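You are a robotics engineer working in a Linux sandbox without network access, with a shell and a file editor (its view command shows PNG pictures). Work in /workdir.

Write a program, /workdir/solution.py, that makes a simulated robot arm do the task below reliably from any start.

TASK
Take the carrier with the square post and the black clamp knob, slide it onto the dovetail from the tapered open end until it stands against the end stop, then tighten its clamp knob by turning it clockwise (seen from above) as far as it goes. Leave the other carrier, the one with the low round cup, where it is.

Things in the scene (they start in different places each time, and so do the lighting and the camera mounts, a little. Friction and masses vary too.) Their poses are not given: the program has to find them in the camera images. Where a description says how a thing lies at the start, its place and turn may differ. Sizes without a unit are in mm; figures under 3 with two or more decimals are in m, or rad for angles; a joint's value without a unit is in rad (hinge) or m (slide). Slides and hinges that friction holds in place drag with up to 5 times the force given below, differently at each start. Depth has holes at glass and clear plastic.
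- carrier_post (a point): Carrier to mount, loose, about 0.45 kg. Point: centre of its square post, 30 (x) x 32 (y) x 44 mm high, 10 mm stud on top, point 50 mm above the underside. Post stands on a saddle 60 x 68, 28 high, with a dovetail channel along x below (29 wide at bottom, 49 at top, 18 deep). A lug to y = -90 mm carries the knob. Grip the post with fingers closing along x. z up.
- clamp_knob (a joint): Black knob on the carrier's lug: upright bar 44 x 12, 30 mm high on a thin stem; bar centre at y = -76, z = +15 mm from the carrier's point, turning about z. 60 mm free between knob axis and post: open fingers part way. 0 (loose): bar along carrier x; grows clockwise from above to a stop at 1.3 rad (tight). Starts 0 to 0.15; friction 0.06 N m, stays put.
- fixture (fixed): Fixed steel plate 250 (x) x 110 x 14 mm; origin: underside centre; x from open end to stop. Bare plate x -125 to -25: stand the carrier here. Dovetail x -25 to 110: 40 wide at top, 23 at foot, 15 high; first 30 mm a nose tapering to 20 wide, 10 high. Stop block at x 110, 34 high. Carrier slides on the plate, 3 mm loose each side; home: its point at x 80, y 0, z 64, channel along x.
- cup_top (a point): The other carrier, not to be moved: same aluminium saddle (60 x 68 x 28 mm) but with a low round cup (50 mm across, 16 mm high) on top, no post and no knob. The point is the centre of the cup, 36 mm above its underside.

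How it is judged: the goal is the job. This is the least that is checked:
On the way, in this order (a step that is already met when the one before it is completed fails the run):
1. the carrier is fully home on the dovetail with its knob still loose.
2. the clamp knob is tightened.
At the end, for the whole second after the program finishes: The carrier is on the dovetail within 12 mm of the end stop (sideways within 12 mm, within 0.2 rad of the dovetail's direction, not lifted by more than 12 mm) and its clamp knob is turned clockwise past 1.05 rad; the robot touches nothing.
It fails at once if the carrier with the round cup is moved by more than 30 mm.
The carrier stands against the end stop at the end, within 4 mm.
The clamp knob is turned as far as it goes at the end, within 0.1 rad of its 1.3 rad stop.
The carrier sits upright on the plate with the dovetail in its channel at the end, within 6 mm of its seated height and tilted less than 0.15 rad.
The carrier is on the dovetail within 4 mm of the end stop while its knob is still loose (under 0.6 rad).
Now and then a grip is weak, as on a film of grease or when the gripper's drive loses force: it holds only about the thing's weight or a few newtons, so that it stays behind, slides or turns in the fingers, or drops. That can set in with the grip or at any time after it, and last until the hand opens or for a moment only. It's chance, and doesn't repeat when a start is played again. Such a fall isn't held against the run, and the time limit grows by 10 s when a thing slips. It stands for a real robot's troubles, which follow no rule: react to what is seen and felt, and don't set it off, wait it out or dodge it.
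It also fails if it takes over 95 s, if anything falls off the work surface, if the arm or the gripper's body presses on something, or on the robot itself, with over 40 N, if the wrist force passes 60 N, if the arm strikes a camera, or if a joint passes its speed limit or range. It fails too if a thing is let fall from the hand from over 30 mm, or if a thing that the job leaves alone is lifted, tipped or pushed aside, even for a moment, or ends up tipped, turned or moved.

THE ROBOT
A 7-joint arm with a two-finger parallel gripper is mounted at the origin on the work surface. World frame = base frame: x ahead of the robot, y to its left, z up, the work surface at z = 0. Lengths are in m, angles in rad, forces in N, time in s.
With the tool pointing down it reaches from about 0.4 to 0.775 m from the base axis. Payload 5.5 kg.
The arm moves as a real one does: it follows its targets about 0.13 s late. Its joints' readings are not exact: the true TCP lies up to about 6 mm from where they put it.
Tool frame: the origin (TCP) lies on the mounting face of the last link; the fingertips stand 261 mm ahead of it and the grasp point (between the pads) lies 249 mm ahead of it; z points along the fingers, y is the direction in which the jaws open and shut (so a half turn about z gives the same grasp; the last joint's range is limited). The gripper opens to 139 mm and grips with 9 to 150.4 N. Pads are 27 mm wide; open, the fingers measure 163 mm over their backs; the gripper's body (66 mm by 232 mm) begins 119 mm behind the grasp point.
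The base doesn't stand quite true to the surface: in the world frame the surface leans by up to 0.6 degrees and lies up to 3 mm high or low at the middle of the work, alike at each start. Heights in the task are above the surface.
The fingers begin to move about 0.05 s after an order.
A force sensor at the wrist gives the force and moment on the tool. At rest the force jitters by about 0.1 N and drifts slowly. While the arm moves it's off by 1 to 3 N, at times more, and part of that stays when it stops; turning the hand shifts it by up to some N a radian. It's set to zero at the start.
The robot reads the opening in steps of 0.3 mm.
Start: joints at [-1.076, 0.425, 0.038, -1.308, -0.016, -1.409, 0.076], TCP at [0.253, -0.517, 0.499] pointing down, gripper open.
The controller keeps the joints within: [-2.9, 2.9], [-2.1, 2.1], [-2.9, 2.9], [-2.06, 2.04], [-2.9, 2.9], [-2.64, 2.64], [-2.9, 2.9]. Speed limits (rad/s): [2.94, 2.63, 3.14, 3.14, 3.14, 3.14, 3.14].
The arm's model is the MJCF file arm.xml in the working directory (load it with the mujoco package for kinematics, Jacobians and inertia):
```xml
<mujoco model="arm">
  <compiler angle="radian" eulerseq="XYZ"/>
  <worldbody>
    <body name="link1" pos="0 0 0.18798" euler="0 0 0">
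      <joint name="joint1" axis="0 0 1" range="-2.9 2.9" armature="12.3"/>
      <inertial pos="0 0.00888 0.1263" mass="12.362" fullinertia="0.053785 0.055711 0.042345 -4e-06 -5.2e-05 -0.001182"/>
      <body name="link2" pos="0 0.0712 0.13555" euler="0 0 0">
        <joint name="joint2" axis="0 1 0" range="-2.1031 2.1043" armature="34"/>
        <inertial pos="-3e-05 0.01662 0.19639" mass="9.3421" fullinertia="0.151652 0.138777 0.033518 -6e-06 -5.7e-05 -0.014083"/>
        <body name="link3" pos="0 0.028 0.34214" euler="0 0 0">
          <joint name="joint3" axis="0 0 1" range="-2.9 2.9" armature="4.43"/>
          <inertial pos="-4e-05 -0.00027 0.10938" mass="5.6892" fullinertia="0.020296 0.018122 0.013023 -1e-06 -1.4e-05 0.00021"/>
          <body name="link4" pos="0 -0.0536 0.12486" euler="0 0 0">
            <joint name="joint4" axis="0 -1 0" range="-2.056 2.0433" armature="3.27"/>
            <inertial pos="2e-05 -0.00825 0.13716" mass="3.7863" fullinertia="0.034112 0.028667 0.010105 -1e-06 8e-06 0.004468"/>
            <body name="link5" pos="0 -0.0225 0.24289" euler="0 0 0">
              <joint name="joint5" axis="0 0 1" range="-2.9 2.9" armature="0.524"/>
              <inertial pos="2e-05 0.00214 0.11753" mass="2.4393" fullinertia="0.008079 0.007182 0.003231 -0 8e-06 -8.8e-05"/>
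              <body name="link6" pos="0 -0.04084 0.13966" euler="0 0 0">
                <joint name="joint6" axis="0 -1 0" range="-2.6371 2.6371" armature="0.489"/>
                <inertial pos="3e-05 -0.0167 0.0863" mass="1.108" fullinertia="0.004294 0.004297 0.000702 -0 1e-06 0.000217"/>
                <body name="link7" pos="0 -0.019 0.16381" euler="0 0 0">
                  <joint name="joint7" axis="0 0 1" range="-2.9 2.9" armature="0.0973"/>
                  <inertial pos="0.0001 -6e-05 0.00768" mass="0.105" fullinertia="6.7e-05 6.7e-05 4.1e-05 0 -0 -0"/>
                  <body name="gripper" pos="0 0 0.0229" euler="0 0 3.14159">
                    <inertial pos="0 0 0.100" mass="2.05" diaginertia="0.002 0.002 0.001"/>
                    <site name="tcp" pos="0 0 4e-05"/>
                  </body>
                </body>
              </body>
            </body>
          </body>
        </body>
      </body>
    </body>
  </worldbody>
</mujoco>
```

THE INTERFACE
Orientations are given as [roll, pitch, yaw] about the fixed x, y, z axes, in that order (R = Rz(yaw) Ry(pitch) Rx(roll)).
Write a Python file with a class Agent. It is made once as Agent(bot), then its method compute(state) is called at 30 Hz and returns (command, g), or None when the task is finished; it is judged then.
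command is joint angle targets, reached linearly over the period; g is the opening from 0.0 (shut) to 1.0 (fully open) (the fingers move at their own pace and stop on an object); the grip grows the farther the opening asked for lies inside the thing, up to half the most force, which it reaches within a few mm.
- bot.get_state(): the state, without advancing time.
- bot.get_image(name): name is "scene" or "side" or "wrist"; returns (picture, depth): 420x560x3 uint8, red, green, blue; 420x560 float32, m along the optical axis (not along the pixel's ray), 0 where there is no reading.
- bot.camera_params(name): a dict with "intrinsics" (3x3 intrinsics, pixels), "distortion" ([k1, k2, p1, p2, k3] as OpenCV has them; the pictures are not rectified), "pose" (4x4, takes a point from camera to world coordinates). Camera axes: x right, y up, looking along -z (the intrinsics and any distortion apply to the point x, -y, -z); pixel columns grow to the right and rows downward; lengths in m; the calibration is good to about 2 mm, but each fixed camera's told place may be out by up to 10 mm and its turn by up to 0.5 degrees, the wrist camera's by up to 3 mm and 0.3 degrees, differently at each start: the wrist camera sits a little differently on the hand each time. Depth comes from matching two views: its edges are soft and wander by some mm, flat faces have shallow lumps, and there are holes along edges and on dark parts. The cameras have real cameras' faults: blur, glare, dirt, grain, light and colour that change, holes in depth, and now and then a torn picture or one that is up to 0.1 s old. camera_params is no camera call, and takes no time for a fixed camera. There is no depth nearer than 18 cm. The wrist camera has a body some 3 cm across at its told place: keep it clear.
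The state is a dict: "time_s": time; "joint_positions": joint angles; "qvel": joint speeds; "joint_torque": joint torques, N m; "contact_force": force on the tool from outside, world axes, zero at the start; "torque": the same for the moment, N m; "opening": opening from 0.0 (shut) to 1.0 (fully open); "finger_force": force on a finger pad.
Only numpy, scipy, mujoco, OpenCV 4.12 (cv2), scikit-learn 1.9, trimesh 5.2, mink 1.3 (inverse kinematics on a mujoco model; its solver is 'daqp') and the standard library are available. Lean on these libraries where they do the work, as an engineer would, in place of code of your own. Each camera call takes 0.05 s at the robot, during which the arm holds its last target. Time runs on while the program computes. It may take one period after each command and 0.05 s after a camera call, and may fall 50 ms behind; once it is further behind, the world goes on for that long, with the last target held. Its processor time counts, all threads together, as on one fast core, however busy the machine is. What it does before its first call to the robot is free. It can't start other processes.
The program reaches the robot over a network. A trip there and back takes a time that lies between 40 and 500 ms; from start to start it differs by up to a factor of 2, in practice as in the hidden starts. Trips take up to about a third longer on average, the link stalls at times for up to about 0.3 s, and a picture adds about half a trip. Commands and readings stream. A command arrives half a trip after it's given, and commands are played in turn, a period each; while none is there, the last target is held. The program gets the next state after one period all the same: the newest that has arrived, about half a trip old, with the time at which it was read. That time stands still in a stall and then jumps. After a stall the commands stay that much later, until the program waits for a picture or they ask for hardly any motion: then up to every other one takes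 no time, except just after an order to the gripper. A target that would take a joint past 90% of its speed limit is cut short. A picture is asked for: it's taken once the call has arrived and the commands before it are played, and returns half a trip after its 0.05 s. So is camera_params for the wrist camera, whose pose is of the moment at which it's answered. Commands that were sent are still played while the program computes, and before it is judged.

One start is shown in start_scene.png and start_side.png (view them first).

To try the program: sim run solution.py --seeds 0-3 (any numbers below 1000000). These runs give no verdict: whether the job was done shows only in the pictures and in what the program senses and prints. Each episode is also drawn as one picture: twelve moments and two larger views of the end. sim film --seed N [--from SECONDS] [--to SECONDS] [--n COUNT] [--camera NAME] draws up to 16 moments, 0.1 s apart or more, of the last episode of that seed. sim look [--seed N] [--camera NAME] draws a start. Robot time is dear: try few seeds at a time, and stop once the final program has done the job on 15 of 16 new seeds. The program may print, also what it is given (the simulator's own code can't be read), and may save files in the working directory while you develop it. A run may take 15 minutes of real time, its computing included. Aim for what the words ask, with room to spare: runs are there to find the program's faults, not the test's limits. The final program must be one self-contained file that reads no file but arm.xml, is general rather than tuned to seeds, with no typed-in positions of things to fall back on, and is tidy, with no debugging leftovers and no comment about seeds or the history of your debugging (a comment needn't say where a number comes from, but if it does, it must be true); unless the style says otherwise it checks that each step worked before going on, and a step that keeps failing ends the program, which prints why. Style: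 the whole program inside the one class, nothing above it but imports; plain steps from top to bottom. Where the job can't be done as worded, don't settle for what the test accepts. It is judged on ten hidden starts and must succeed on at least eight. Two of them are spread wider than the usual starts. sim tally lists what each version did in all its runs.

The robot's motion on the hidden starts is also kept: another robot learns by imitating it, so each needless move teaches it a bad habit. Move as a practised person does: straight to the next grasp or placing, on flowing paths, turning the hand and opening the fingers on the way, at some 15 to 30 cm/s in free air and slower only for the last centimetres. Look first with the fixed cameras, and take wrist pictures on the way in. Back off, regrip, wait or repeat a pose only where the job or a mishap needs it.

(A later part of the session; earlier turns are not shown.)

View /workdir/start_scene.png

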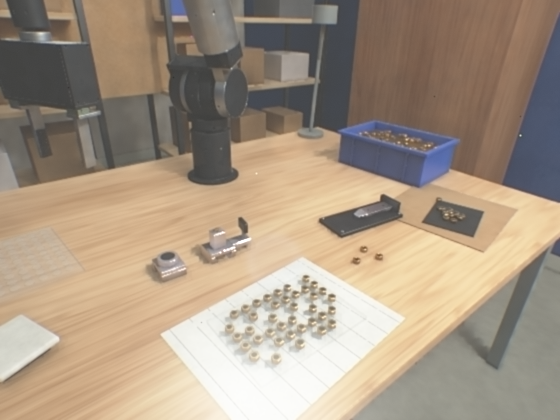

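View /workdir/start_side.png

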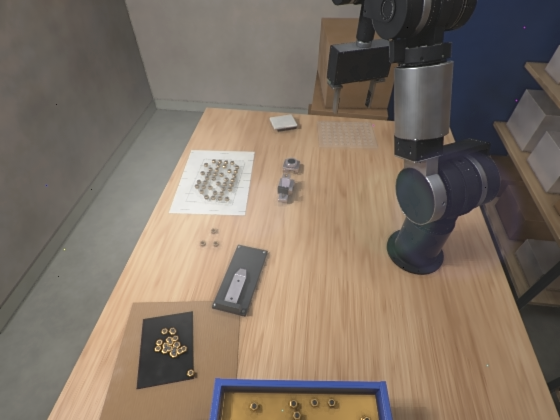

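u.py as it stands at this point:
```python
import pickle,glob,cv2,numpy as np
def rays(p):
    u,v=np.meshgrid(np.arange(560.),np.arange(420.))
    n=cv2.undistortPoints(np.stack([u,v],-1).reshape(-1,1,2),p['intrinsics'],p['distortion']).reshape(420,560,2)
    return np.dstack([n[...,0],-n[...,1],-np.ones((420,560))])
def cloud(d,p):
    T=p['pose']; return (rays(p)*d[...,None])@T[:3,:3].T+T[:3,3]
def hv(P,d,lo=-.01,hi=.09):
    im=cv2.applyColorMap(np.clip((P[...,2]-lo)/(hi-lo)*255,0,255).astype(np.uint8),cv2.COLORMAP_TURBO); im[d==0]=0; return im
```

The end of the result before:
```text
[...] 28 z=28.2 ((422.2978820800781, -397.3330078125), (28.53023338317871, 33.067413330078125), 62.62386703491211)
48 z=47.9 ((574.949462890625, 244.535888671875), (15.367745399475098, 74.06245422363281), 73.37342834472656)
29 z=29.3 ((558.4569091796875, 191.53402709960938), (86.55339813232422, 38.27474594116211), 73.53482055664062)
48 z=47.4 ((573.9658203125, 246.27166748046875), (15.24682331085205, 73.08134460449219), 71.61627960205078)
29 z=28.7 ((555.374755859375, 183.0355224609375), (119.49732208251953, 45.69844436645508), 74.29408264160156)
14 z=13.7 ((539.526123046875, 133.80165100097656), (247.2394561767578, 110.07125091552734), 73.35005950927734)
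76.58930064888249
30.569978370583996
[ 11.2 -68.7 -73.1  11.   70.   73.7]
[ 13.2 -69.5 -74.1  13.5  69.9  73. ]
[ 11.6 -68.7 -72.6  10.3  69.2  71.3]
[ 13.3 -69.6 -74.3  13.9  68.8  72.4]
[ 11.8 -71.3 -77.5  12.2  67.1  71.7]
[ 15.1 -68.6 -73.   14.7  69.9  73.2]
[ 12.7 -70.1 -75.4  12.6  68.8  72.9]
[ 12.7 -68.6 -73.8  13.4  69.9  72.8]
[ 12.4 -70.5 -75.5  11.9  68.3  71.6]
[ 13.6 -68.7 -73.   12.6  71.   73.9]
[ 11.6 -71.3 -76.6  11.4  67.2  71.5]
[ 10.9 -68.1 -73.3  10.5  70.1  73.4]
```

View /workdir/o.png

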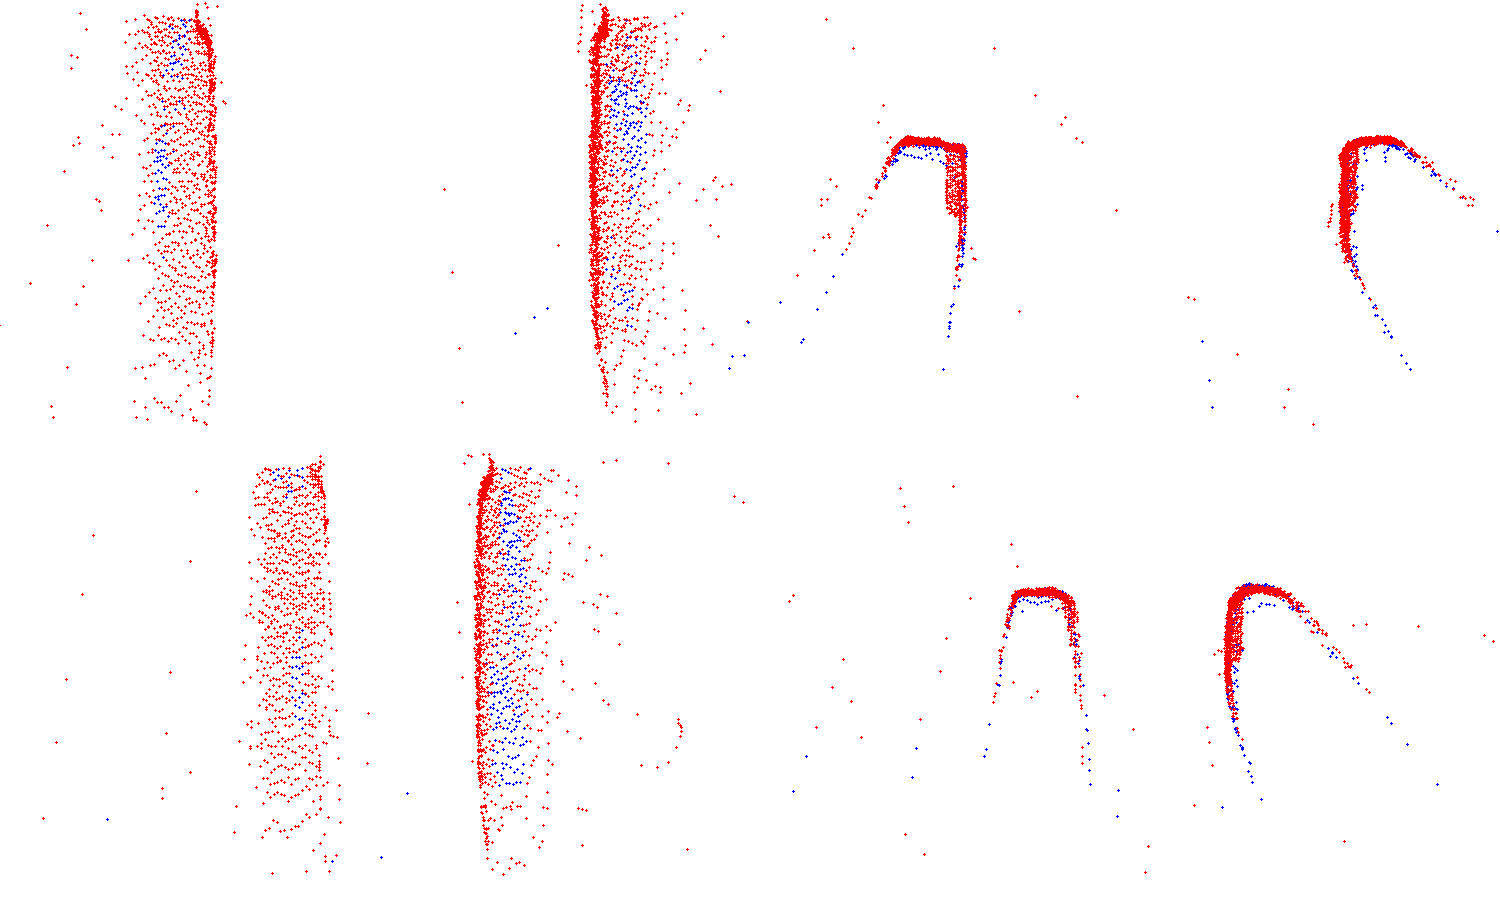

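```bash
cd /workdir; cat > v.py <<'E'
import numpy as np,mujoco,mink
np.set_printoptions(precision=2,suppress=True,linewidth=200)
m=mujoco.MjModel.from_xml_path('arm.xml')
for z in (.054,.13):
 for r in (.34,.37,.4,.45,.6,.72,.78):
  o=[]
  for sw in (0,.5,1.,-.5,-1.):
    cfg=mink.Configuration(m); cfg.update(np.array([0,.425,0,-1.3,0,-1.4,0]))
    t=mink.FrameTask('tcp','site',1.,.5); p=mink.PostureTask(m,[0,0,.003,0,0,0,0]); p.set_target(np.array([0,0,sw,0,0,0,0.]))
    t.set_target(mink.SE3.from_rotation_and_translation(mink.SO3.from_matrix(np.diag([1,-1,-1.])),np.array([r,0,z+.249])))
    for _ in range(100): cfg.integrate_inplace(mink.solve_ik(cfg,[t,p],1.,'daqp',damping=1e-4,limits=[mink.ConfigurationLimit(m,min_distance_from_limits=.03)])*.3,1.)
    o.append((cfg.q[[2,3,6]],round(np.linalg.norm(t.compute_error(cfg))*1e3,1)))
  print(z,r,*['%s %s'%x for x in o])
E
python v.py
```

```text
0.054 0.34 [-0.82 -2.03 -0.4 ] 0.1 [-0.82 -2.03 -0.4 ] 0.2 [-0.82 -2.03 -0.4 ] 0.2 [-0.82 -2.03 -0.4 ] 0.0 [-0.92 -2.   -0.5 ] 0.0
0.054 0.37 [-0.52 -2.03 -0.18] 0.1 [-0.52 -2.03 -0.18] 0.1 [-0.52 -2.03 -0.18] 0.2 [-0.55 -2.02 -0.2 ] 0.0 [-0.81 -1.95 -0.42] 0.0
0.054 0.4 [-0.24 -2.03 -0.02] 0.0 [-0.24 -2.03 -0.02] 0.1 [-0.23 -2.03 -0.02] 0.1 [-0.46 -1.96 -0.16] 0.0 [-0.74 -1.89 -0.38] 0.0
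0.054 0.45 [-0.06 -1.94  0.05] 0.0 [ 0.23 -2.03  0.19] 0.0 [ 0.23 -2.03  0.19] 0.1 [-0.38 -1.85 -0.14] 0.0 [-0.67 -1.77 -0.34] 0.0
0.054 0.6 [-0.   -1.51  0.06] 0.0 [ 0.34 -1.62  0.24] 0.0 [ 0.69 -1.73  0.43] 0.0 [-0.33 -1.41 -0.13] 0.0 [-0.64 -1.32 -0.31] 0.0
0.054 0.72 [ 0.03 -1.05  0.06] 0.0 [ 0.37 -1.17  0.23] 0.0 [ 0.73 -1.29  0.4 ] 0.0 [-0.31 -0.94 -0.09] 0.0 [-0.64 -0.85 -0.22] 0.0
0.054 0.78 [ 0.05 -0.73  0.06] 0.0 [ 0.4  -0.86  0.2 ] 0.0 [ 0.76 -0.99  0.34] 0.0 [-0.3  -0.62 -0.05] 0.0 [-0.65 -0.53 -0.14] 0.0
0.13 0.34 [-0.49 -2.03  0.01] 0.1 [-0.49 -2.03  0.01] 0.1 [-0.49 -2.03  0.01] 0.2 [-0.53 -2.02 -0.  ] 0.0 [-0.84 -1.95 -0.17] 0.0
0.13 0.37 [-0.17 -2.03  0.07] 0.0 [-0.17 -2.03  0.07] 0.1 [-0.17 -2.03  0.07] 0.2 [-0.46 -1.96 -0.02] 0.0 [-0.78 -1.89 -0.19] 0.0
0.13 0.4 [-0.06 -1.98  0.08] 0.0 [ 0.13 -2.03  0.12] 0.0 [ 0.13 -2.03  0.12] 0.1 [-0.41 -1.89 -0.04] 0.0 [-0.74 -1.82 -0.21] 0.0
0.13 0.45 [-0.02 -1.86  0.07] 0.0 [ 0.35 -1.96  0.18] 0.0 [ 0.64 -2.03  0.24] 0.1 [-0.38 -1.77 -0.07] 0.0 [-0.7  -1.69 -0.25] 0.0
0.13 0.6 [ 0.   -1.42  0.06] 0.0 [ 0.36 -1.53  0.22] 0.0 [ 0.74 -1.64  0.37] 0.0 [-0.35 -1.32 -0.1 ] 0.0 [-0.68 -1.23 -0.27] 0.0
0.13 0.72 [ 0.03 -0.95  0.06] 0.0 [ 0.39 -1.07  0.21] 0.0 [ 0.76 -1.19  0.36] 0.0 [-0.32 -0.84 -0.07] 0.0 [-0.67 -0.75 -0.19] 0.0
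0.13 0.78 [ 0.06 -0.59  0.06] 0.0 [ 0.42 -0.72  0.18] 0.0 [ 0.78 -0.86  0.31] 0.0 [-0.3  -0.47 -0.03] 0.0 [-0.66 -0.4  -0.1 ] 0.0
```

```bash
cd /workdir; cat > solution.py <<'E'
import cv2
import mink
import mujoco
import numpy as np
from scipy import ndimage, optimize
from scipy.spatial.transform import Rotation


class Agent:
    """Slides the post carrier onto the dovetail and tightens its knob.

    A pose is [x, y, z, roll, pitch, yaw]; the carrier's has the knob angle as a seventh entry.
    Carrier and fixture have their origin at the centre of the underside. The hand's frame lies
    at the grasp point, with z up, the jaws along x and the wrist camera on the -y side.
    """

    DT = 1 / 30
    STROKE = 0.139
    HAND_IN_TOOL = np.array([[0, -1, 0, 0], [-1, 0, 0, 0], [0, 0, -1, 0.249], [0, 0, 0, 1.0]])

    # Shapes as boxes: x from, x to, y from, y to, z from, z to.
    CARRIER = np.array([[-30, 30, -34, 34, 18, 28], [-30, 30, -34, -19, 0, 18], [-30, 30, 19, 34, 0, 18],
                        [-15, 15, -16, 16, 28, 72], [-4, 4, -4, 4, 72, 82], [-17, 17, -90, -34, 0, 28]]) / 1e3
    KNOB = np.array([[-22, 22, -6, 6, 50, 80]]) / 1e3
    FIXTURE = np.array([[-125, 125, -55, 55, 0, 14], [-25, -10, -12.5, 12.5, 23, 25],
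                        [-10, 5, -17.5, 17.5, 26, 28], [5, 110, -20, 20, 27, 29],
                        [110, 126, -38, 38, 14, 48]]) / 1e3
    PLATE_TOP, START_X, HOME_X = 0.014, -0.070, 0.080
    POST_WIDTH, BAR_WIDTH, KNOB_Y, KNOB_STOP = 0.030, 0.012, -0.076, 1.3

    # Heights of the grasp point above the carrier's underside.
    POST_GRIP, KNOB_GRIP, HOVER = 0.054, 0.068, 0.108
    CARRY = 0.065  # underside above the table, clear of the cup carrier and the end stop
    FAST, NEAR, CREEP = 0.27, 0.10, 0.003
    TURN_RATE = 1.7

    def __init__(self, bot):
        self.bot = bot
        self.model = mujoco.MjModel.from_xml_path("arm.xml")
        self.arm = mink.Configuration(self.model)
        self.scratch = mink.Configuration(self.model)
        self.tool_task = mink.FrameTask("tcp", "site", position_cost=1.0, orientation_cost=0.5)
        self.elbow_task = mink.PostureTask(self.model, cost=[0, 0, 0.005, 0, 0, 0, 0])
        self.limits = [mink.ConfigurationLimit(self.model, min_distance_from_limits=0.03)]
        self.roomy_limits = [mink.ConfigurationLimit(self.model, min_distance_from_limits=0.13)]
        self.dither = np.random.default_rng(0).uniform(-0.5, 0.5, (2, 420, 560, 1)).astype(np.float32)
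        self.cameras = {}
        self.opening = self.STROKE
        self.mount_checked = False
        self.steps = self.job()

    def compute(self, state):
        self.state = state
        try:
            return next(self.steps, None)
        except RuntimeError as reason:
            self.say(f"stopped: {reason}")
            return None

    def say(self, text):
        print(f"{self.state['time_s']:5.1f} s  {text}")

    # ------------------------------------------------------------------ the job

    def job(self):
        self.arm.update(self.state["joint_positions"])
        self.target = np.r_[self.vector(self.hand(self.state)), self.arm.q[2]]
        self.target[5] = self.unwrap(self.target[5], self.arm.q[0] + np.pi / 2 - self.arm.q[6])
        self.survey()
        for _ in range(6):
            if not self.is_home():
                yield from self.mount()
            if self.is_home():
                yield from self.tighten()
            if self.is_home() and self.carrier[6] > self.KNOB_STOP - 0.08:
                self.say("done: the carrier is at the end stop and its knob is tight")
                return
        raise RuntimeError("the carrier is still not home and clamped after six tries")

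    def survey(self):
        """Find the carrier and the fixture roughly, with the fixed cameras."""
        for _ in range(3):
            views = [self.picture("scene"), self.picture("side")]
            self.carrier = self.find_carrier(views)
            self.fixture = self.find(views, self.fixture_solids, np.zeros(6), [0.118, 0], (0.032, 0.06))
            if self.carrier is not None and self.fixture is not None:
                self.home_seen = False
                return
        raise RuntimeError("the fixed cameras do not show the carrier and the fixture")

    def mount(self):
        """One try at bringing the carrier from where it is to the end stop."""
        if not (yield from self.take_post()):
            return
        if not self.on_dovetail() and not (yield from self.carry_to_plate()):
            return
        yield from self.slide_home()
        yield from self.release(0.044)
        yield from self.look_at_knob()

    def take_post(self):
        self.opening = 0.064
        self.home_seen = False
        for _ in range(3):
            above = self.reachable(self.at(self.carrier, z=self.HOVER + 0.012))
            yield from self.glide([(above, self.FAST)])
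            view = yield from self.wrist_picture()
            if self.update_carrier(view) and np.linalg.norm(self.carrier[:2] - above[:2]) < 0.04:
                break
        else:
            raise RuntimeError("the wrist camera does not show the carrier")
        if self.tilt(self.carrier) > 0.4:
            raise RuntimeError("the carrier has fallen over")
        if self.on_dovetail(slack=0.03):
            self.update_fixture(view)
        yield from self.glide([(self.at(self.carrier, z=self.HOVER - 0.008), self.NEAR),
                               (self.at(self.carrier, z=self.POST_GRIP), self.NEAR)])
        self.in_hand = self.matrix([0, 0, -self.POST_GRIP, 0, 0, 0])
        if (yield from self.grip(self.POST_WIDTH)):
            return True
        self.say("no firm grip on the post")
        yield from self.back_off()
        return False

    def carry_to_plate(self):
        """Carry it over the bare plate, see how it hangs in the hand, and stand it down."""
        start = self.target[:6].copy()
        over = self.reachable(self.at(self.fixture, x=self.START_X, z=self.CARRY + self.POST_GRIP))
        start[2] = max(start[2] + 0.03, over[2] + 0.005)
        lost = yield from self.glide([(start, 0.15), (over, self.FAST)], until=self.post_lost, dwell=0.15)
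        if not lost:
            view = yield from self.wrist_picture()
            lost = self.post_lost()
        if lost:
            self.say("the carrier slipped out of the fingers")
            self.opening = 0.064
            self.carrier[:6] = self.vector(self.hand(self.state) @ self.in_hand)
            self.carrier[2:5] = self.fixture[2:5]
            yield from self.back_off()
            return False
        self.carrier[:6] = self.vector(view["hand"] @ self.in_hand)
        self.update_fixture(view)
        held, quality = self.refine(view, self.carrier_solids, self.carrier, self.fixture_solids(self.fixture))
        in_hand = np.linalg.inv(view["hand"]) @ self.matrix(held)
        moved = self.vector(np.linalg.inv(self.in_hand) @ in_hand)
        square = quality > 0.6 and self.tilt(moved) < 0.06 and np.linalg.norm(moved[:3]) < 0.012
        if square:
            self.in_hand = in_hand
            self.camera_in_hand[0, 3] -= (in_hand @ [0, 0, 0.05, 1])[0]
            yield from self.glide([(self.holding(self.START_X, 0.008), self.NEAR),
                                   (self.holding(self.START_X, 0.0015), 0.04)])
            return True
        self.say("the carrier has shifted in the fingers: setting it down to take it again")
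        self.opening = self.POST_WIDTH - 0.0004
        yield from self.glide([(self.holding(self.START_X, 0.002), 0.03)])
        self.carrier[:6] = self.at(self.fixture, x=self.START_X, z=self.PLATE_TOP)
        yield from self.release(0.064)
        yield from self.back_off()
        return False

    def slide_home(self):
        """Push it along the plate with the fingers just clear of the post, so that the dovetail guides it."""
        self.opening = self.POST_WIDTH + 0.0008
        yield from self.wait(0.1)
        forward = self.matrix(self.fixture)[:3, 0]
        pushes = []

        def resisted(by):
            pushes.append(-forward @ self.state["contact_force"])
            return len(pushes) > 8 and pushes[-1] - np.median(pushes[-30:]) > by

        blocked = yield from self.glide([(self.holding(self.HOME_X - 0.003, 0.0015), 0.09)],
                                        until=lambda: resisted(20))
        if not blocked:
            yield from self.creep(self.holding(self.HOME_X + 0.004, 0.0015), self.CREEP, lambda: resisted(4))
        self.carrier[:6] = self.vector(self.hand(self.state) @ self.in_hand)
        self.carrier[2] -= 0.0015

    def look_at_knob(self):
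        """Rise, turn the jaws across the bar, and check the carrier's place and its knob."""
        up = self.target[:6].copy()
        up[2] = self.carrier[2] + self.HOVER
        yield from self.glide([(up, 0.15), (self.at_knob(self.HOVER), self.FAST)])
        yield from self.check_mounted()

    def tighten(self):
        self.opening = 0.036
        yield from self.glide([(self.at_knob(self.HOVER - 0.008), self.NEAR),
                               (self.at_knob(self.KNOB_GRIP), self.NEAR)])
        if (yield from self.grip(self.BAR_WIDTH)):
            twists = []

            def stopped():
                twists.append(self.state["torque"][2])
                pried_open = self.gap() > self.BAR_WIDTH + 0.003
                return pried_open or (len(twists) > 25 and twists[-1] - np.median(twists[-25:]) > 0.3)

            if not (yield from self.glide([(self.at_knob(self.KNOB_GRIP, self.KNOB_STOP - 0.07), 0.15)],
                                          until=stopped)):
                yield from self.creep(self.at_knob(self.KNOB_GRIP, self.KNOB_STOP + 0.2), 0.02, stopped)
            self.carrier[6] = min(self.KNOB_STOP, self.unwrap(self.carrier[5] + np.pi / 2 - self.target[5], 0))
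        yield from self.release(0.036)
        yield from self.glide([(self.at_knob(self.HOVER), 0.15)])
        yield from self.check_mounted()

    def check_mounted(self):
        for _ in range(3):
            view = yield from self.wrist_picture()
            if self.update_carrier(view):
                self.update_fixture(view)
                self.home_seen = True
                seat = self.seat()
                self.say(f"carrier {1e3 * (self.HOME_X - seat[0]):.1f} mm from the stop, "
                         f"knob at {self.carrier[6]:.2f} rad")
                return
        raise RuntimeError("the wrist camera does not show the carrier on the fixture")

    # ------------------------------------------------------------------ where things stand

    def seat(self):
        """The carrier's pose in the fixture's frame."""
        return self.vector(np.linalg.inv(self.matrix(self.fixture)) @ self.matrix(self.carrier))

    def on_dovetail(self, slack=0.0):
        x, y, z, _, _, yaw = self.seat()
        return -0.058 - slack < x < 0.1 + slack and abs(y) < 0.008 + slack and z < 0.019 + slack and abs(yaw) < 0.3

    def is_home(self):
        return self.home_seen and self.on_dovetail() and self.seat()[0] > self.HOME_X - 0.0025

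    def holding(self, x, lift):
        """The hand's pose that holds the carrier on the fixture's centre line."""
        place = self.at(self.fixture, x=x, z=self.PLATE_TOP + lift)
        return self.vector(self.matrix(place) @ np.linalg.inv(self.in_hand))

    def at_knob(self, z, angle=None):
        angle = self.carrier[6] if angle is None else angle
        return self.at(self.carrier, y=self.KNOB_Y, z=z, yaw=np.pi / 2 - angle)

    def at(self, base, x=0.0, y=0.0, z=0.0, yaw=0.0):
        return self.vector(self.matrix(base) @ self.matrix([x, y, z, 0, 0, yaw]))

    @staticmethod
    def matrix(pose):
        m = np.eye(4)
        m[:3, :3] = Rotation.from_euler("xyz", pose[3:6]).as_matrix()
        m[:3, 3] = pose[:3]
        return m

    @staticmethod
    def vector(m):
        return np.r_[m[:3, 3], Rotation.from_matrix(m[:3, :3]).as_euler("xyz")]

    @staticmethod
    def unwrap(angle, near):
        return near + (angle - near + np.pi) % (2 * np.pi) - np.pi

    @staticmethod
    def tilt(pose):
        return np.hypot(pose[3], pose[4])

    # ------------------------------------------------------------------ the gripper

    def gap(self):
        return self.state["opening"] * self.STROKE

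    def grip(self, width):
        """Close on something of this width; tells whether it is firmly held."""
        self.opening = width - 0.008
        for _ in range(45):
            yield from self.wait(self.DT)
            if self.gap() < width + 0.0015 and (self.state["finger_force"] > 25 or self.gap() < width - 0.003):
                return self.gap() > width - 0.003
        return False

    def release(self, opening):
        before, self.opening = self.gap(), opening
        for _ in range(45):
            yield from self.wait(self.DT)
            if self.gap() > min(before + 0.002, opening - 0.002):
                return
        raise RuntimeError("the gripper does not open")

    def post_lost(self):
        return self.gap() < self.POST_WIDTH - 0.004

    # ------------------------------------------------------------------ the arm

    def hand(self, state):
        self.scratch.update(state["joint_positions"])
        return self.scratch.get_transform_frame_to_world("tcp", "site").as_matrix() @ self.HAND_IN_TOOL

    def solve(self, arm, pose, elbow, limits, rounds):
        """Move the configuration to the pose, with joint 3 as near to `elbow` as the limits allow."""
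        self.tool_task.set_target(mink.SE3.from_matrix(self.matrix(pose) @ np.linalg.inv(self.HAND_IN_TOOL)))
        self.elbow_task.set_target(np.array([0, 0, elbow, 0, 0, 0, 0.0]))
        for _ in range(rounds):
            step = mink.solve_ik(arm, [self.tool_task, self.elbow_task], 1.0, "daqp", damping=1e-6, limits=limits)
            arm.integrate_inplace(step / max(1.0, np.abs(step).max() / 0.3), 1.0)
        return np.linalg.norm(self.tool_task.compute_error(arm))

    def reachable(self, pose):
        """Choose the way round for the wrist, and the elbow's swing, that leave room in the joints."""
        bearing = np.arctan2(pose[1], pose[0])
        wrist = self.unwrap(bearing + np.pi / 2 - pose[5], 0)
        options = []
        for turn in (wrist, wrist - np.copysign(2 * np.pi, wrist)):
            if abs(turn) < 3.7:
                self.scratch.update(np.array([bearing, 0.3, 0, -1.7, 0, -1.1, np.clip(turn, -2.7, 2.7)]))
                error = self.solve(self.scratch, pose, 0.0, self.roomy_limits, 15)
                cost = 100 * error + abs(self.scratch.q[2]) + 0.3 * abs(turn - self.arm.q[6])
                options.append((cost, bearing + np.pi / 2 - turn, self.scratch.q[2]))
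        return np.r_[pose[:5], min(options)[1:]]

    def command(self, target):
        self.target = target
        if self.solve(self.arm, target, target[6], self.limits, 2) > 0.01:
            raise RuntimeError("the arm cannot reach the place")
        return self.arm.q.copy(), float(self.opening / self.STROKE)

    def wait(self, seconds):
        for _ in range(round(seconds / self.DT)):
            yield self.command(self.target)

    def leg(self, start, end, speed):
        """Targets along a straight line. An end without an elbow entry keeps the elbow and turns the short way."""
        if len(end) == 6:
            end = np.r_[end[:5], self.unwrap(end[5], start[5]), start[6]]
        turn = np.abs(end[3:] - start[3:]).max() * self.FAST / self.TURN_RATE
        count = int(np.ceil(max(np.linalg.norm(end[:3] - start[:3]), turn) / speed / self.DT))
        return np.linspace(start, end, max(count, 1) + 1)[1:]

    def glide(self, legs, until=None, dwell=0.0):
        """Flow through (pose, speed) legs with rounded corners; tells whether `until` ended it early."""
        path = self.target[None]
        for end, speed in legs:
            path = np.vstack([path, self.leg(path[-1], end, speed)])
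        window = np.hanning(17 if max(speed for _, speed in legs) > 0.2 else 11)
        path = np.pad(path, ((len(window) // 2 - 2, len(window) // 2 - 1), (0, 0)), mode="edge")
        path = ndimage.convolve1d(path, window / window.sum(), axis=0, mode="nearest")
        for target in path:
            if until is not None and until():
                yield from self.brake(target - self.target)
                return True
            yield self.command(target)
        return False

    def brake(self, step):
        count = int(np.linalg.norm(step[:3]) / 0.0015 + abs(step[5]) / 0.01)
        for share in np.linspace(1, 0, count + 2)[1:-1]:
            yield self.command(self.target + share * step)

    def creep(self, end, speed, until):
        """Feel the way toward a contact, pausing whenever the readings stall."""
        for target in self.leg(self.target, end, speed):
            if until():
                return
            read_at, stale = self.state["time_s"], 0
            yield self.command(target)
            while self.state["time_s"] == read_at:
                stale += 1
                yield self.command(target)

    def back_off(self):
        self.opening = 0.064
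        up = self.target[:6].copy()
        up[2] = max(up[2], self.carrier[2] + self.HOVER + 0.012)
        yield from self.wait(0.15)
        yield from self.glide([(up, 0.15)])

    # ------------------------------------------------------------------ the cameras

    def camera(self, name):
        if name not in self.cameras:
            told = self.bot.camera_params(name)
            pixels = np.mgrid[:420, :560][::-1].reshape(2, -1).T.astype(np.float32)
            x, y = cv2.undistortPoints(pixels[:, None], told["intrinsics"], told["distortion"]).reshape(420, 560, 2).T
            self.cameras[name] = dict(told, rays=np.dstack([x.T, -y.T, -np.ones_like(x.T)]))
            if name == "wrist":
                self.camera_in_hand = np.linalg.inv(self.hand(self.state)) @ told["pose"]
        return self.cameras[name]

    def picture(self, name):
        camera = self.camera(name)
        self.camera("wrist")
        return self.view(self.bot.get_image(name)[1], camera, camera["pose"])

    def wrist_picture(self):
        yield from self.wait(0.17)
        depth = self.bot.get_image("wrist")[1]
        self.state = self.bot.get_state()
        return self.wrist_view(depth, self.state)

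    def wrist_view(self, depth, state):
        camera, half_gap = self.camera("wrist"), state["opening"] * self.STROKE / 2
        if not self.mount_checked:
            self.check_mount(depth, half_gap)
        fingers = np.zeros(depth.shape, np.uint8)
        for side in (-1, 1):
            box = [side * half_gap, side * (half_gap + 0.013), -0.0135, 0.0135, -0.012, 0.12]
            outline = self.project(self.corners([box]), camera, self.camera_in_hand)
            cv2.fillConvexPoly(fingers, cv2.convexHull(outline.round().astype(np.int32)), 1)
        body = cv2.morphologyEx((depth == 0).astype(np.uint8), cv2.MORPH_OPEN, np.ones((15, 15)))
        hidden = cv2.dilate(fingers | body, np.ones((9, 9))) > 0
        hand = self.hand(state)
        return dict(self.view(depth * ~hidden, camera, hand @ self.camera_in_hand), hand=hand)

    def check_mount(self, depth, half_gap):
        """Correct the wrist camera's told place by where it sees the fingers."""
        mount = self.camera_in_hand
        solid = cv2.erode(((depth > 0) & (depth < 0.26)).astype(np.uint8), np.ones((5, 5))) > 0
        x, y, z = ((self.camera("wrist")["rays"] * depth[..., None])[solid] @ mount[:3, :3].T + mount[:3, 3]).T
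        finger = (z > 0.004) & (z < 0.034) & (np.abs(y) < 0.02) & (np.abs(np.abs(x) - half_gap - 0.005) < 0.011)
        front = finger & (np.abs(np.abs(x) - half_gap - 0.007) < 0.004) & (y < -0.007)
        pad = finger & (x < 0) & (np.abs(y) < 0.005)
        if front.sum() > 20 and pad.sum() > 20:
            mount[0, 3] += -half_gap - np.median(x[pad])
            mount[1, 3] += -0.0125 - np.percentile(y[front], 30)
            self.mount_checked = True

    def view(self, depth, camera, pose):
        """A depth picture as heights above the table, whose plane is fitted to it."""
        rays = camera["rays"] @ pose[:3, :3].T.astype(np.float32)
        points = pose[:3, 3].astype(np.float32) + rays * depth[..., None]
        reach = np.hypot(points[..., 0], points[..., 1])
        work = (depth > 0) & (reach > 0.25) & (reach < 0.88) & (points[..., 0] > 0)
        low = points[::3, ::3][(work & (np.abs(points[..., 2]) < 0.04))[::3, ::3]].astype(float)
        if len(low) < 200:
            raise RuntimeError("a camera does not show the table")
        terms = np.c_[low[:, :2], np.ones(len(low))]
        flat = np.abs(low[:, 2] - np.median(low[:, 2])) < 0.012
        for _ in range(5):
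            plane = np.linalg.lstsq(terms[flat], low[flat, 2], rcond=None)[0]
            off = np.abs(low[:, 2] - terms @ plane)
            flat = off < 2.5 * np.median(off)
        up = np.r_[-plane[:2], 1.0]
        above, fall = up @ pose[:3, 3] - plane[2], rays @ up.astype(np.float32)
        return dict(camera=camera, pose=pose, rays=rays, plane=plane, above=np.float32(above), fall=fall,
                    points=points, work=work, seen=depth > 0,
                    height=((above + fall * depth) * (depth > 0)).astype(np.float32))

    @staticmethod
    def project(points, camera, pose):
        local = (points - pose[:3, 3]) @ pose[:3, :3] * [1, -1, -1]
        return cv2.projectPoints(local, np.zeros(3), np.zeros(3), camera["intrinsics"], camera["distortion"])[0][:, 0]

    @staticmethod
    def corners(boxes):
        return np.array([[x, y, z] for b in boxes for x in b[0:2] for y in b[2:4] for z in b[4:6]])

    # ------------------------------------------------------------------ fitting shapes to depth

    def carrier_solids(self, pose):
        frame = self.matrix(pose)
        return [(frame, self.CARRIER), (frame @ self.matrix([0, self.KNOB_Y, 0, 0, 0, -pose[6]]), self.KNOB)]

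    def fixture_solids(self, pose):
        return [(self.matrix(pose), self.FIXTURE)]

    def on_table(self, view, pose):
        """The pose with the height and lean of the table as this view sees it."""
        pose, (a, b, c) = pose.copy(), view["plane"]
        cos, sin = np.cos(pose[5]), np.sin(pose[5])
        pose[2:5] = a * pose[0] + b * pose[1] + c, b * cos - a * sin, -a * cos - b * sin
        return pose

    def window(self, view, solids, margin, stride, others=()):
        """The pixels around these solids, and a function that draws solids on them as heights."""
        points = np.vstack([self.corners(boxes) @ frame[:3, :3].T + frame[:3, 3] for frame, boxes in solids])
        pixels = self.project(points, view["camera"], view["pose"])
        left, top = np.clip(pixels.min(0) - margin, 0, [540, 400]).astype(int)
        right, bottom = np.clip(pixels.max(0) + margin, [left + 20, top + 20], [560, 420]).astype(int)
        cut = np.s_[top:bottom:stride, left:right:stride]
        rays = view["rays"][cut]
        rays = rays + self.dither[0][cut] * np.gradient(rays, axis=0) + self.dither[1][cut] * np.gradient(rays, axis=1)
        shape, rays = rays.shape[:2], np.ascontiguousarray(rays.reshape(-1, 3).T)
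        fall = np.r_[-view["plane"][:2], 1].astype(np.float32) @ rays

        def distance(solids, nearest):
            for frame, boxes in solids:
                eye = (view["pose"][:3, 3] - frame[:3, 3]) @ frame[:3, :3]
                slope = 1 / (frame[:3, :3].T.astype(np.float32) @ rays + np.float32(1e-12))
                a, b = ((boxes[:, k::2] - eye).astype(np.float32)[..., None] * slope for k in (0, 1))
                enter, leave = np.minimum(a, b).max(1), np.maximum(a, b).min(1)
                nearest = np.minimum(nearest, np.where(enter < leave, enter, np.inf).min(0))
            return nearest

        background = distance(others, -view["above"] / np.minimum(fall, -1e-3))

        def draw(solids):
            heights = (view["above"] + fall * distance(solids, background)).reshape(shape)
            return cv2.GaussianBlur(heights, (0, 0), 1.3 / stride)

        return view["height"][cut], view["seen"][cut].astype(np.float32), draw

    def fit(self, window, solids, pose, free, step, blur, noise):
        """Adjust the free entries of the pose until the drawn heights match the measured ones."""
        height, seen, draw = window
        units = step * np.array([1, 1, 1, 15, 15, 15, 50])[:len(pose), None] * np.eye(len(pose))[:, free]
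        filled = cv2.GaussianBlur(height, (0, 0), 1) / (cv2.GaussianBlur(seen, (0, 0), 1) + 1e-6)
        spread = np.hypot(noise, 0.6 * np.hypot(*np.gradient(filled)))

        def misfit(x):
            return (cv2.GaussianBlur((height - draw(solids(pose + units @ x))) * seen, (0, 0), blur) / spread).ravel()

        def slopes(x):
            return np.array([misfit(x + d) - misfit(x - d) for d in np.eye(len(x))], float).T / 2

        x = optimize.least_squares(misfit, np.zeros(len(free)), slopes, loss="soft_l1", tr_solver="exact",
                                   x_scale=4.0, ftol=5e-3, max_nfev=7).x
        return pose + units @ x

    @staticmethod
    def match(window, solids, tolerance):
        """How much better the solids explain the picture than their absence does; 1 at best."""
        height, seen, draw = window
        drawn, empty = draw(solids), draw([])
        without, with_them, expected = (e * e / (e * e + tolerance ** 2)
                                        for e in (height - empty, height - drawn, drawn - empty))
        return ((without - with_them) * seen).sum() / ((expected * (0.15 + 0.85 * seen)).sum() + 5)

    def find(self, views, solids, blank, mark, heights):
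        """Search whole pictures for a shape whose point `mark` is a peak within this range of heights."""
        guesses = []
        for view in views:
            stride = 4 if "hand" in view else 2
            weight = cv2.GaussianBlur(view["seen"].astype(np.float32), (0, 0), stride / 2)
            smooth = cv2.GaussianBlur(view["height"], (0, 0), stride / 2) / (weight + 1e-3) * (weight > 0.4)
            blobs = ndimage.label(smooth > 0.025)[0]
            peaks = (smooth == cv2.dilate(smooth, np.ones((5 * stride - 1,) * 2))) & view["work"]
            peaks &= (smooth > heights[0]) & (smooth < heights[1]) & ~np.isin(blobs, blobs[smooth > 0.12])
            best = []
            for peak in view["points"][peaks][:20]:
                poses = np.tile(blank, (20, 1))
                poses[:, 5] = np.linspace(-np.pi, np.pi, 20, endpoint=False)
                poses[:, :2] = peak[:2] - Rotation.from_euler("z", poses[:, 5:6]).apply(np.r_[mark, 0])[:, :2]
                options = [solids(self.on_table(view, pose)) for pose in poses]
                window = self.window(view, sum(options[::2], []), 4, stride)
                scores = [self.match(window, option, 0.015) for option in options]
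                best.append((max(scores), poses[np.argmax(scores)]))
            guesses += [pose for _, pose in sorted(best, key=lambda item: -item[0])[:2]]
        found, top = None, 0.35
        for guess in guesses:
            poses, scores = [], []
            for view in views:
                pose = self.on_table(view, guess)
                window = self.window(view, solids(pose), 12, 3 if "hand" in view else 1)
                poses.append(self.fit(window, solids, pose, [0, 1, 5], 0.004, 1.5, 0.008))
                scores.append(max(self.match(window, solids(poses[-1]), 0.015), 1e-3))
            if np.mean(scores) > top:
                found, top = np.average(poses, axis=0, weights=np.power(scores, 4)), np.mean(scores)
        if found is not None and "hand" not in views[0]:
            found[2:5] = 0
        return found

    def find_carrier(self, views):
        return self.find(views, self.carrier_solids, np.r_[np.zeros(6), 0.07], [0, 0], (0.05, 0.11))

    def refine(self, view, solids, pose, others=(), lean=True):
        """Fit a roughly known pose closely to a wrist view; also tells how well it fits."""
        knob = [6] if len(pose) > 6 else []
        window = self.window(view, solids(pose), 30, 4, others)
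        pose = self.fit(window, solids, pose, [0, 1, 2, 5] + knob, 0.003, 1.5, 0.005)
        window = self.window(view, solids(pose), 8, 2, others)
        pose = self.fit(window, solids, pose, [0, 1, 2, 5] + knob + ([3, 4] if lean else []), 0.0007, 0.6, 0.0007)
        return pose, self.match(window, solids(pose), 0.005)

    def update_carrier(self, view):
        """Measure the carrier near where it is expected, or else wherever this view shows it."""
        fixture = self.fixture_solids(self.on_table(view, self.fixture))
        guess = self.on_table(view, self.carrier)
        guess[2] += self.PLATE_TOP * (np.abs(self.seat()[:2]) < [0.125, 0.055]).all()
        pose, quality = self.refine(view, self.carrier_solids, guess, fixture)
        if quality < 0.6:
            guess = self.find_carrier([view])
            if guess is None:
                return False
            pose, quality = self.refine(view, self.carrier_solids, guess, fixture)
        self.carrier = pose
        return quality > 0.6

    def update_fixture(self, view):
        pose, quality = self.refine(view, self.fixture_solids, self.on_table(view, self.fixture),
                                    self.carrier_solids(self.carrier), lean=False)
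        if quality < 0.5:
            raise RuntimeError("the wrist camera does not show the fixture where it is expected")
        self.fixture = pose
E
cat > off.py <<'E'
from u import *
import time,sys
from solution import Agent
np.set_printoptions(precision=4,suppress=True,linewidth=200)
class Bot:
    def __init__(s,D): s.D=D
    def camera_params(s,n): return s.D[n][1]
    def get_image(s,n): return s.D[n][0]
def make(D):
    a=Agent(Bot(D)); a.state=D['st']; return a
if __name__=='__main__':
  for f in sorted(glob.glob('data/g_*.pkl')):
    D=pickle.load(open(f,'rb')); a=make(D); t=time.process_time(); a.survey(); t=time.process_time()-t
    m=a.camera_in_hand[:3,3].copy(); a.wrist_view(D['wrist'][0][1],D['st'])
    print(a.carrier[[0,1,5]],a.fixture[[0,1,5]],round(t,2),(a.camera_in_hand[:3,3]-m)*1e3)
  D=pickle.load(open(sorted(glob.glob('data/g_*.pkl'))[0],'rb')); a=make(D); a.survey()
  log,pics,info=pickle.load(open(sorted(glob.glob('data/p_*.pkl'))[0],'rb'))
  for n,im,d,p,st,q in pics:
    m=a.camera_in_hand[:3,3].copy(); a.mount_checked=False if n[0]=='c' else True
    t=time.process_time(); v=a.wrist_view(d,st)
    if n[0]=='c': r=a.refine(v,a.carrier_solids,a.on_table(v,a.carrier))
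    else: r=a.refine(v,a.fixture_solids,a.on_table(v,a.fixture),lean=False)
    print(n,r,a.on_table(v,r[0])[2:5],(a.camera_in_hand[:3,3]-m)*1e3,time.process_time()-t)
E
OMP_NUM_THREADS=1 python off.py
```

```text
[ 0.394  -0.444   2.6292] [0.5425 0.1374 1.277 ] 0.32 [ 0.4129 -1.0829  0.    ]
[ 0.4651 -0.3588  2.5952] [0.6366 0.1704 1.3163] 0.28 [0.3595 1.2699 0.    ]
[ 0.4787 -0.4012  0.0955] [0.4883 0.2062 1.3082] 0.33 [-0.4243 -0.7766  0.    ]
[ 0.4876 -0.3536  2.7524] [0.3974 0.1834 1.6116] 0.32 [-0.7279  1.4863  0.    ]
[ 0.456  -0.4729 -3.3461] [0.4491 0.1692 1.8331] 0.32 [-2.519  -0.2992  0.    ]
[ 0.3865 -0.1782 -0.3222] [0.6158 0.0522 1.4416] 0.32 [0.3937 2.8551 0.    ]
[ 0.4603 -0.4516  2.3807] [0.5047 0.2733 1.4275] 0.34 [-0.6072  0.5246  0.    ]
[ 0.4504 -0.258   1.1765] [0.5668 0.1258 1.522 ] 0.32 [0.4598 1.2424 0.    ]
[ 0.6042 -0.0859 -0.5672] [0.4541 0.1217 1.7271] 0.32 [-1.396 -0.073  0.   ]
[ 0.5107 -0.091  -1.2151] [0.6423 0.2092 1.746 ] 0.32 [1.4092 1.0069 0.    ]
[ 0.435  -0.1991  0.179 ] [0.6246 0.0609 1.3698] 0.34 [-2.4033 -0.6051  0.    ]
[ 0.5175 -0.0361 -0.3814] [0.399  0.2225 1.3155] 0.34 [ 0.5252 -1.5621  0.    ]
c13 (array([ 0.3932, -0.4408, -0.0041,  0.0024, -0.0183,  2.6002,  0.0315]), np.float32(0.78588974)) [-0.0043  0.0018 -0.0198] [ 0.4155 -0.3715  0.    ] 0.03491513399999935
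c10 (array([ 0.3936, -0.4405, -0.0038,  0.0047, -0.0208,  2.5962,  0.007 ]), np.float32(0.798354)) [-0.0041  0.0022 -0.0199] [-0.1287 -0.3181  0.    ] 0.03873393400000058
c10r (array([ 0.3932, -0.4393, -0.0037, -0.0036, -0.0229,  2.6002, -0.0012]), np.float32(0.793013)) [-0.0039 -0.0045 -0.0152] [-0.2496  0.1318  0.    ] 0.04608806799999954
f10 (array([ 0.5395,  0.1341, -0.0034,  0.013 ,  0.0011,  1.2817]), np.float32(0.9060354)) [-0.0034  0.013   0.0011] [0. 0. 0.] 0.03238612200000013
fk (array([ 0.5404,  0.1312, -0.0025,  0.0138,  0.0014,  1.2813]), np.float32(0.763148)) [-0.0027  0.0138  0.0013] [0. 0. 0.] 0.03244203200000051
f4 (array([ 0.5397,  0.1337, -0.0028,  0.0124,  0.0013,  1.2802]), np.float32(0.91135305)) [-0.0029  0.0124  0.0013] [0. 0. 0.] 0.031667452999999846
```

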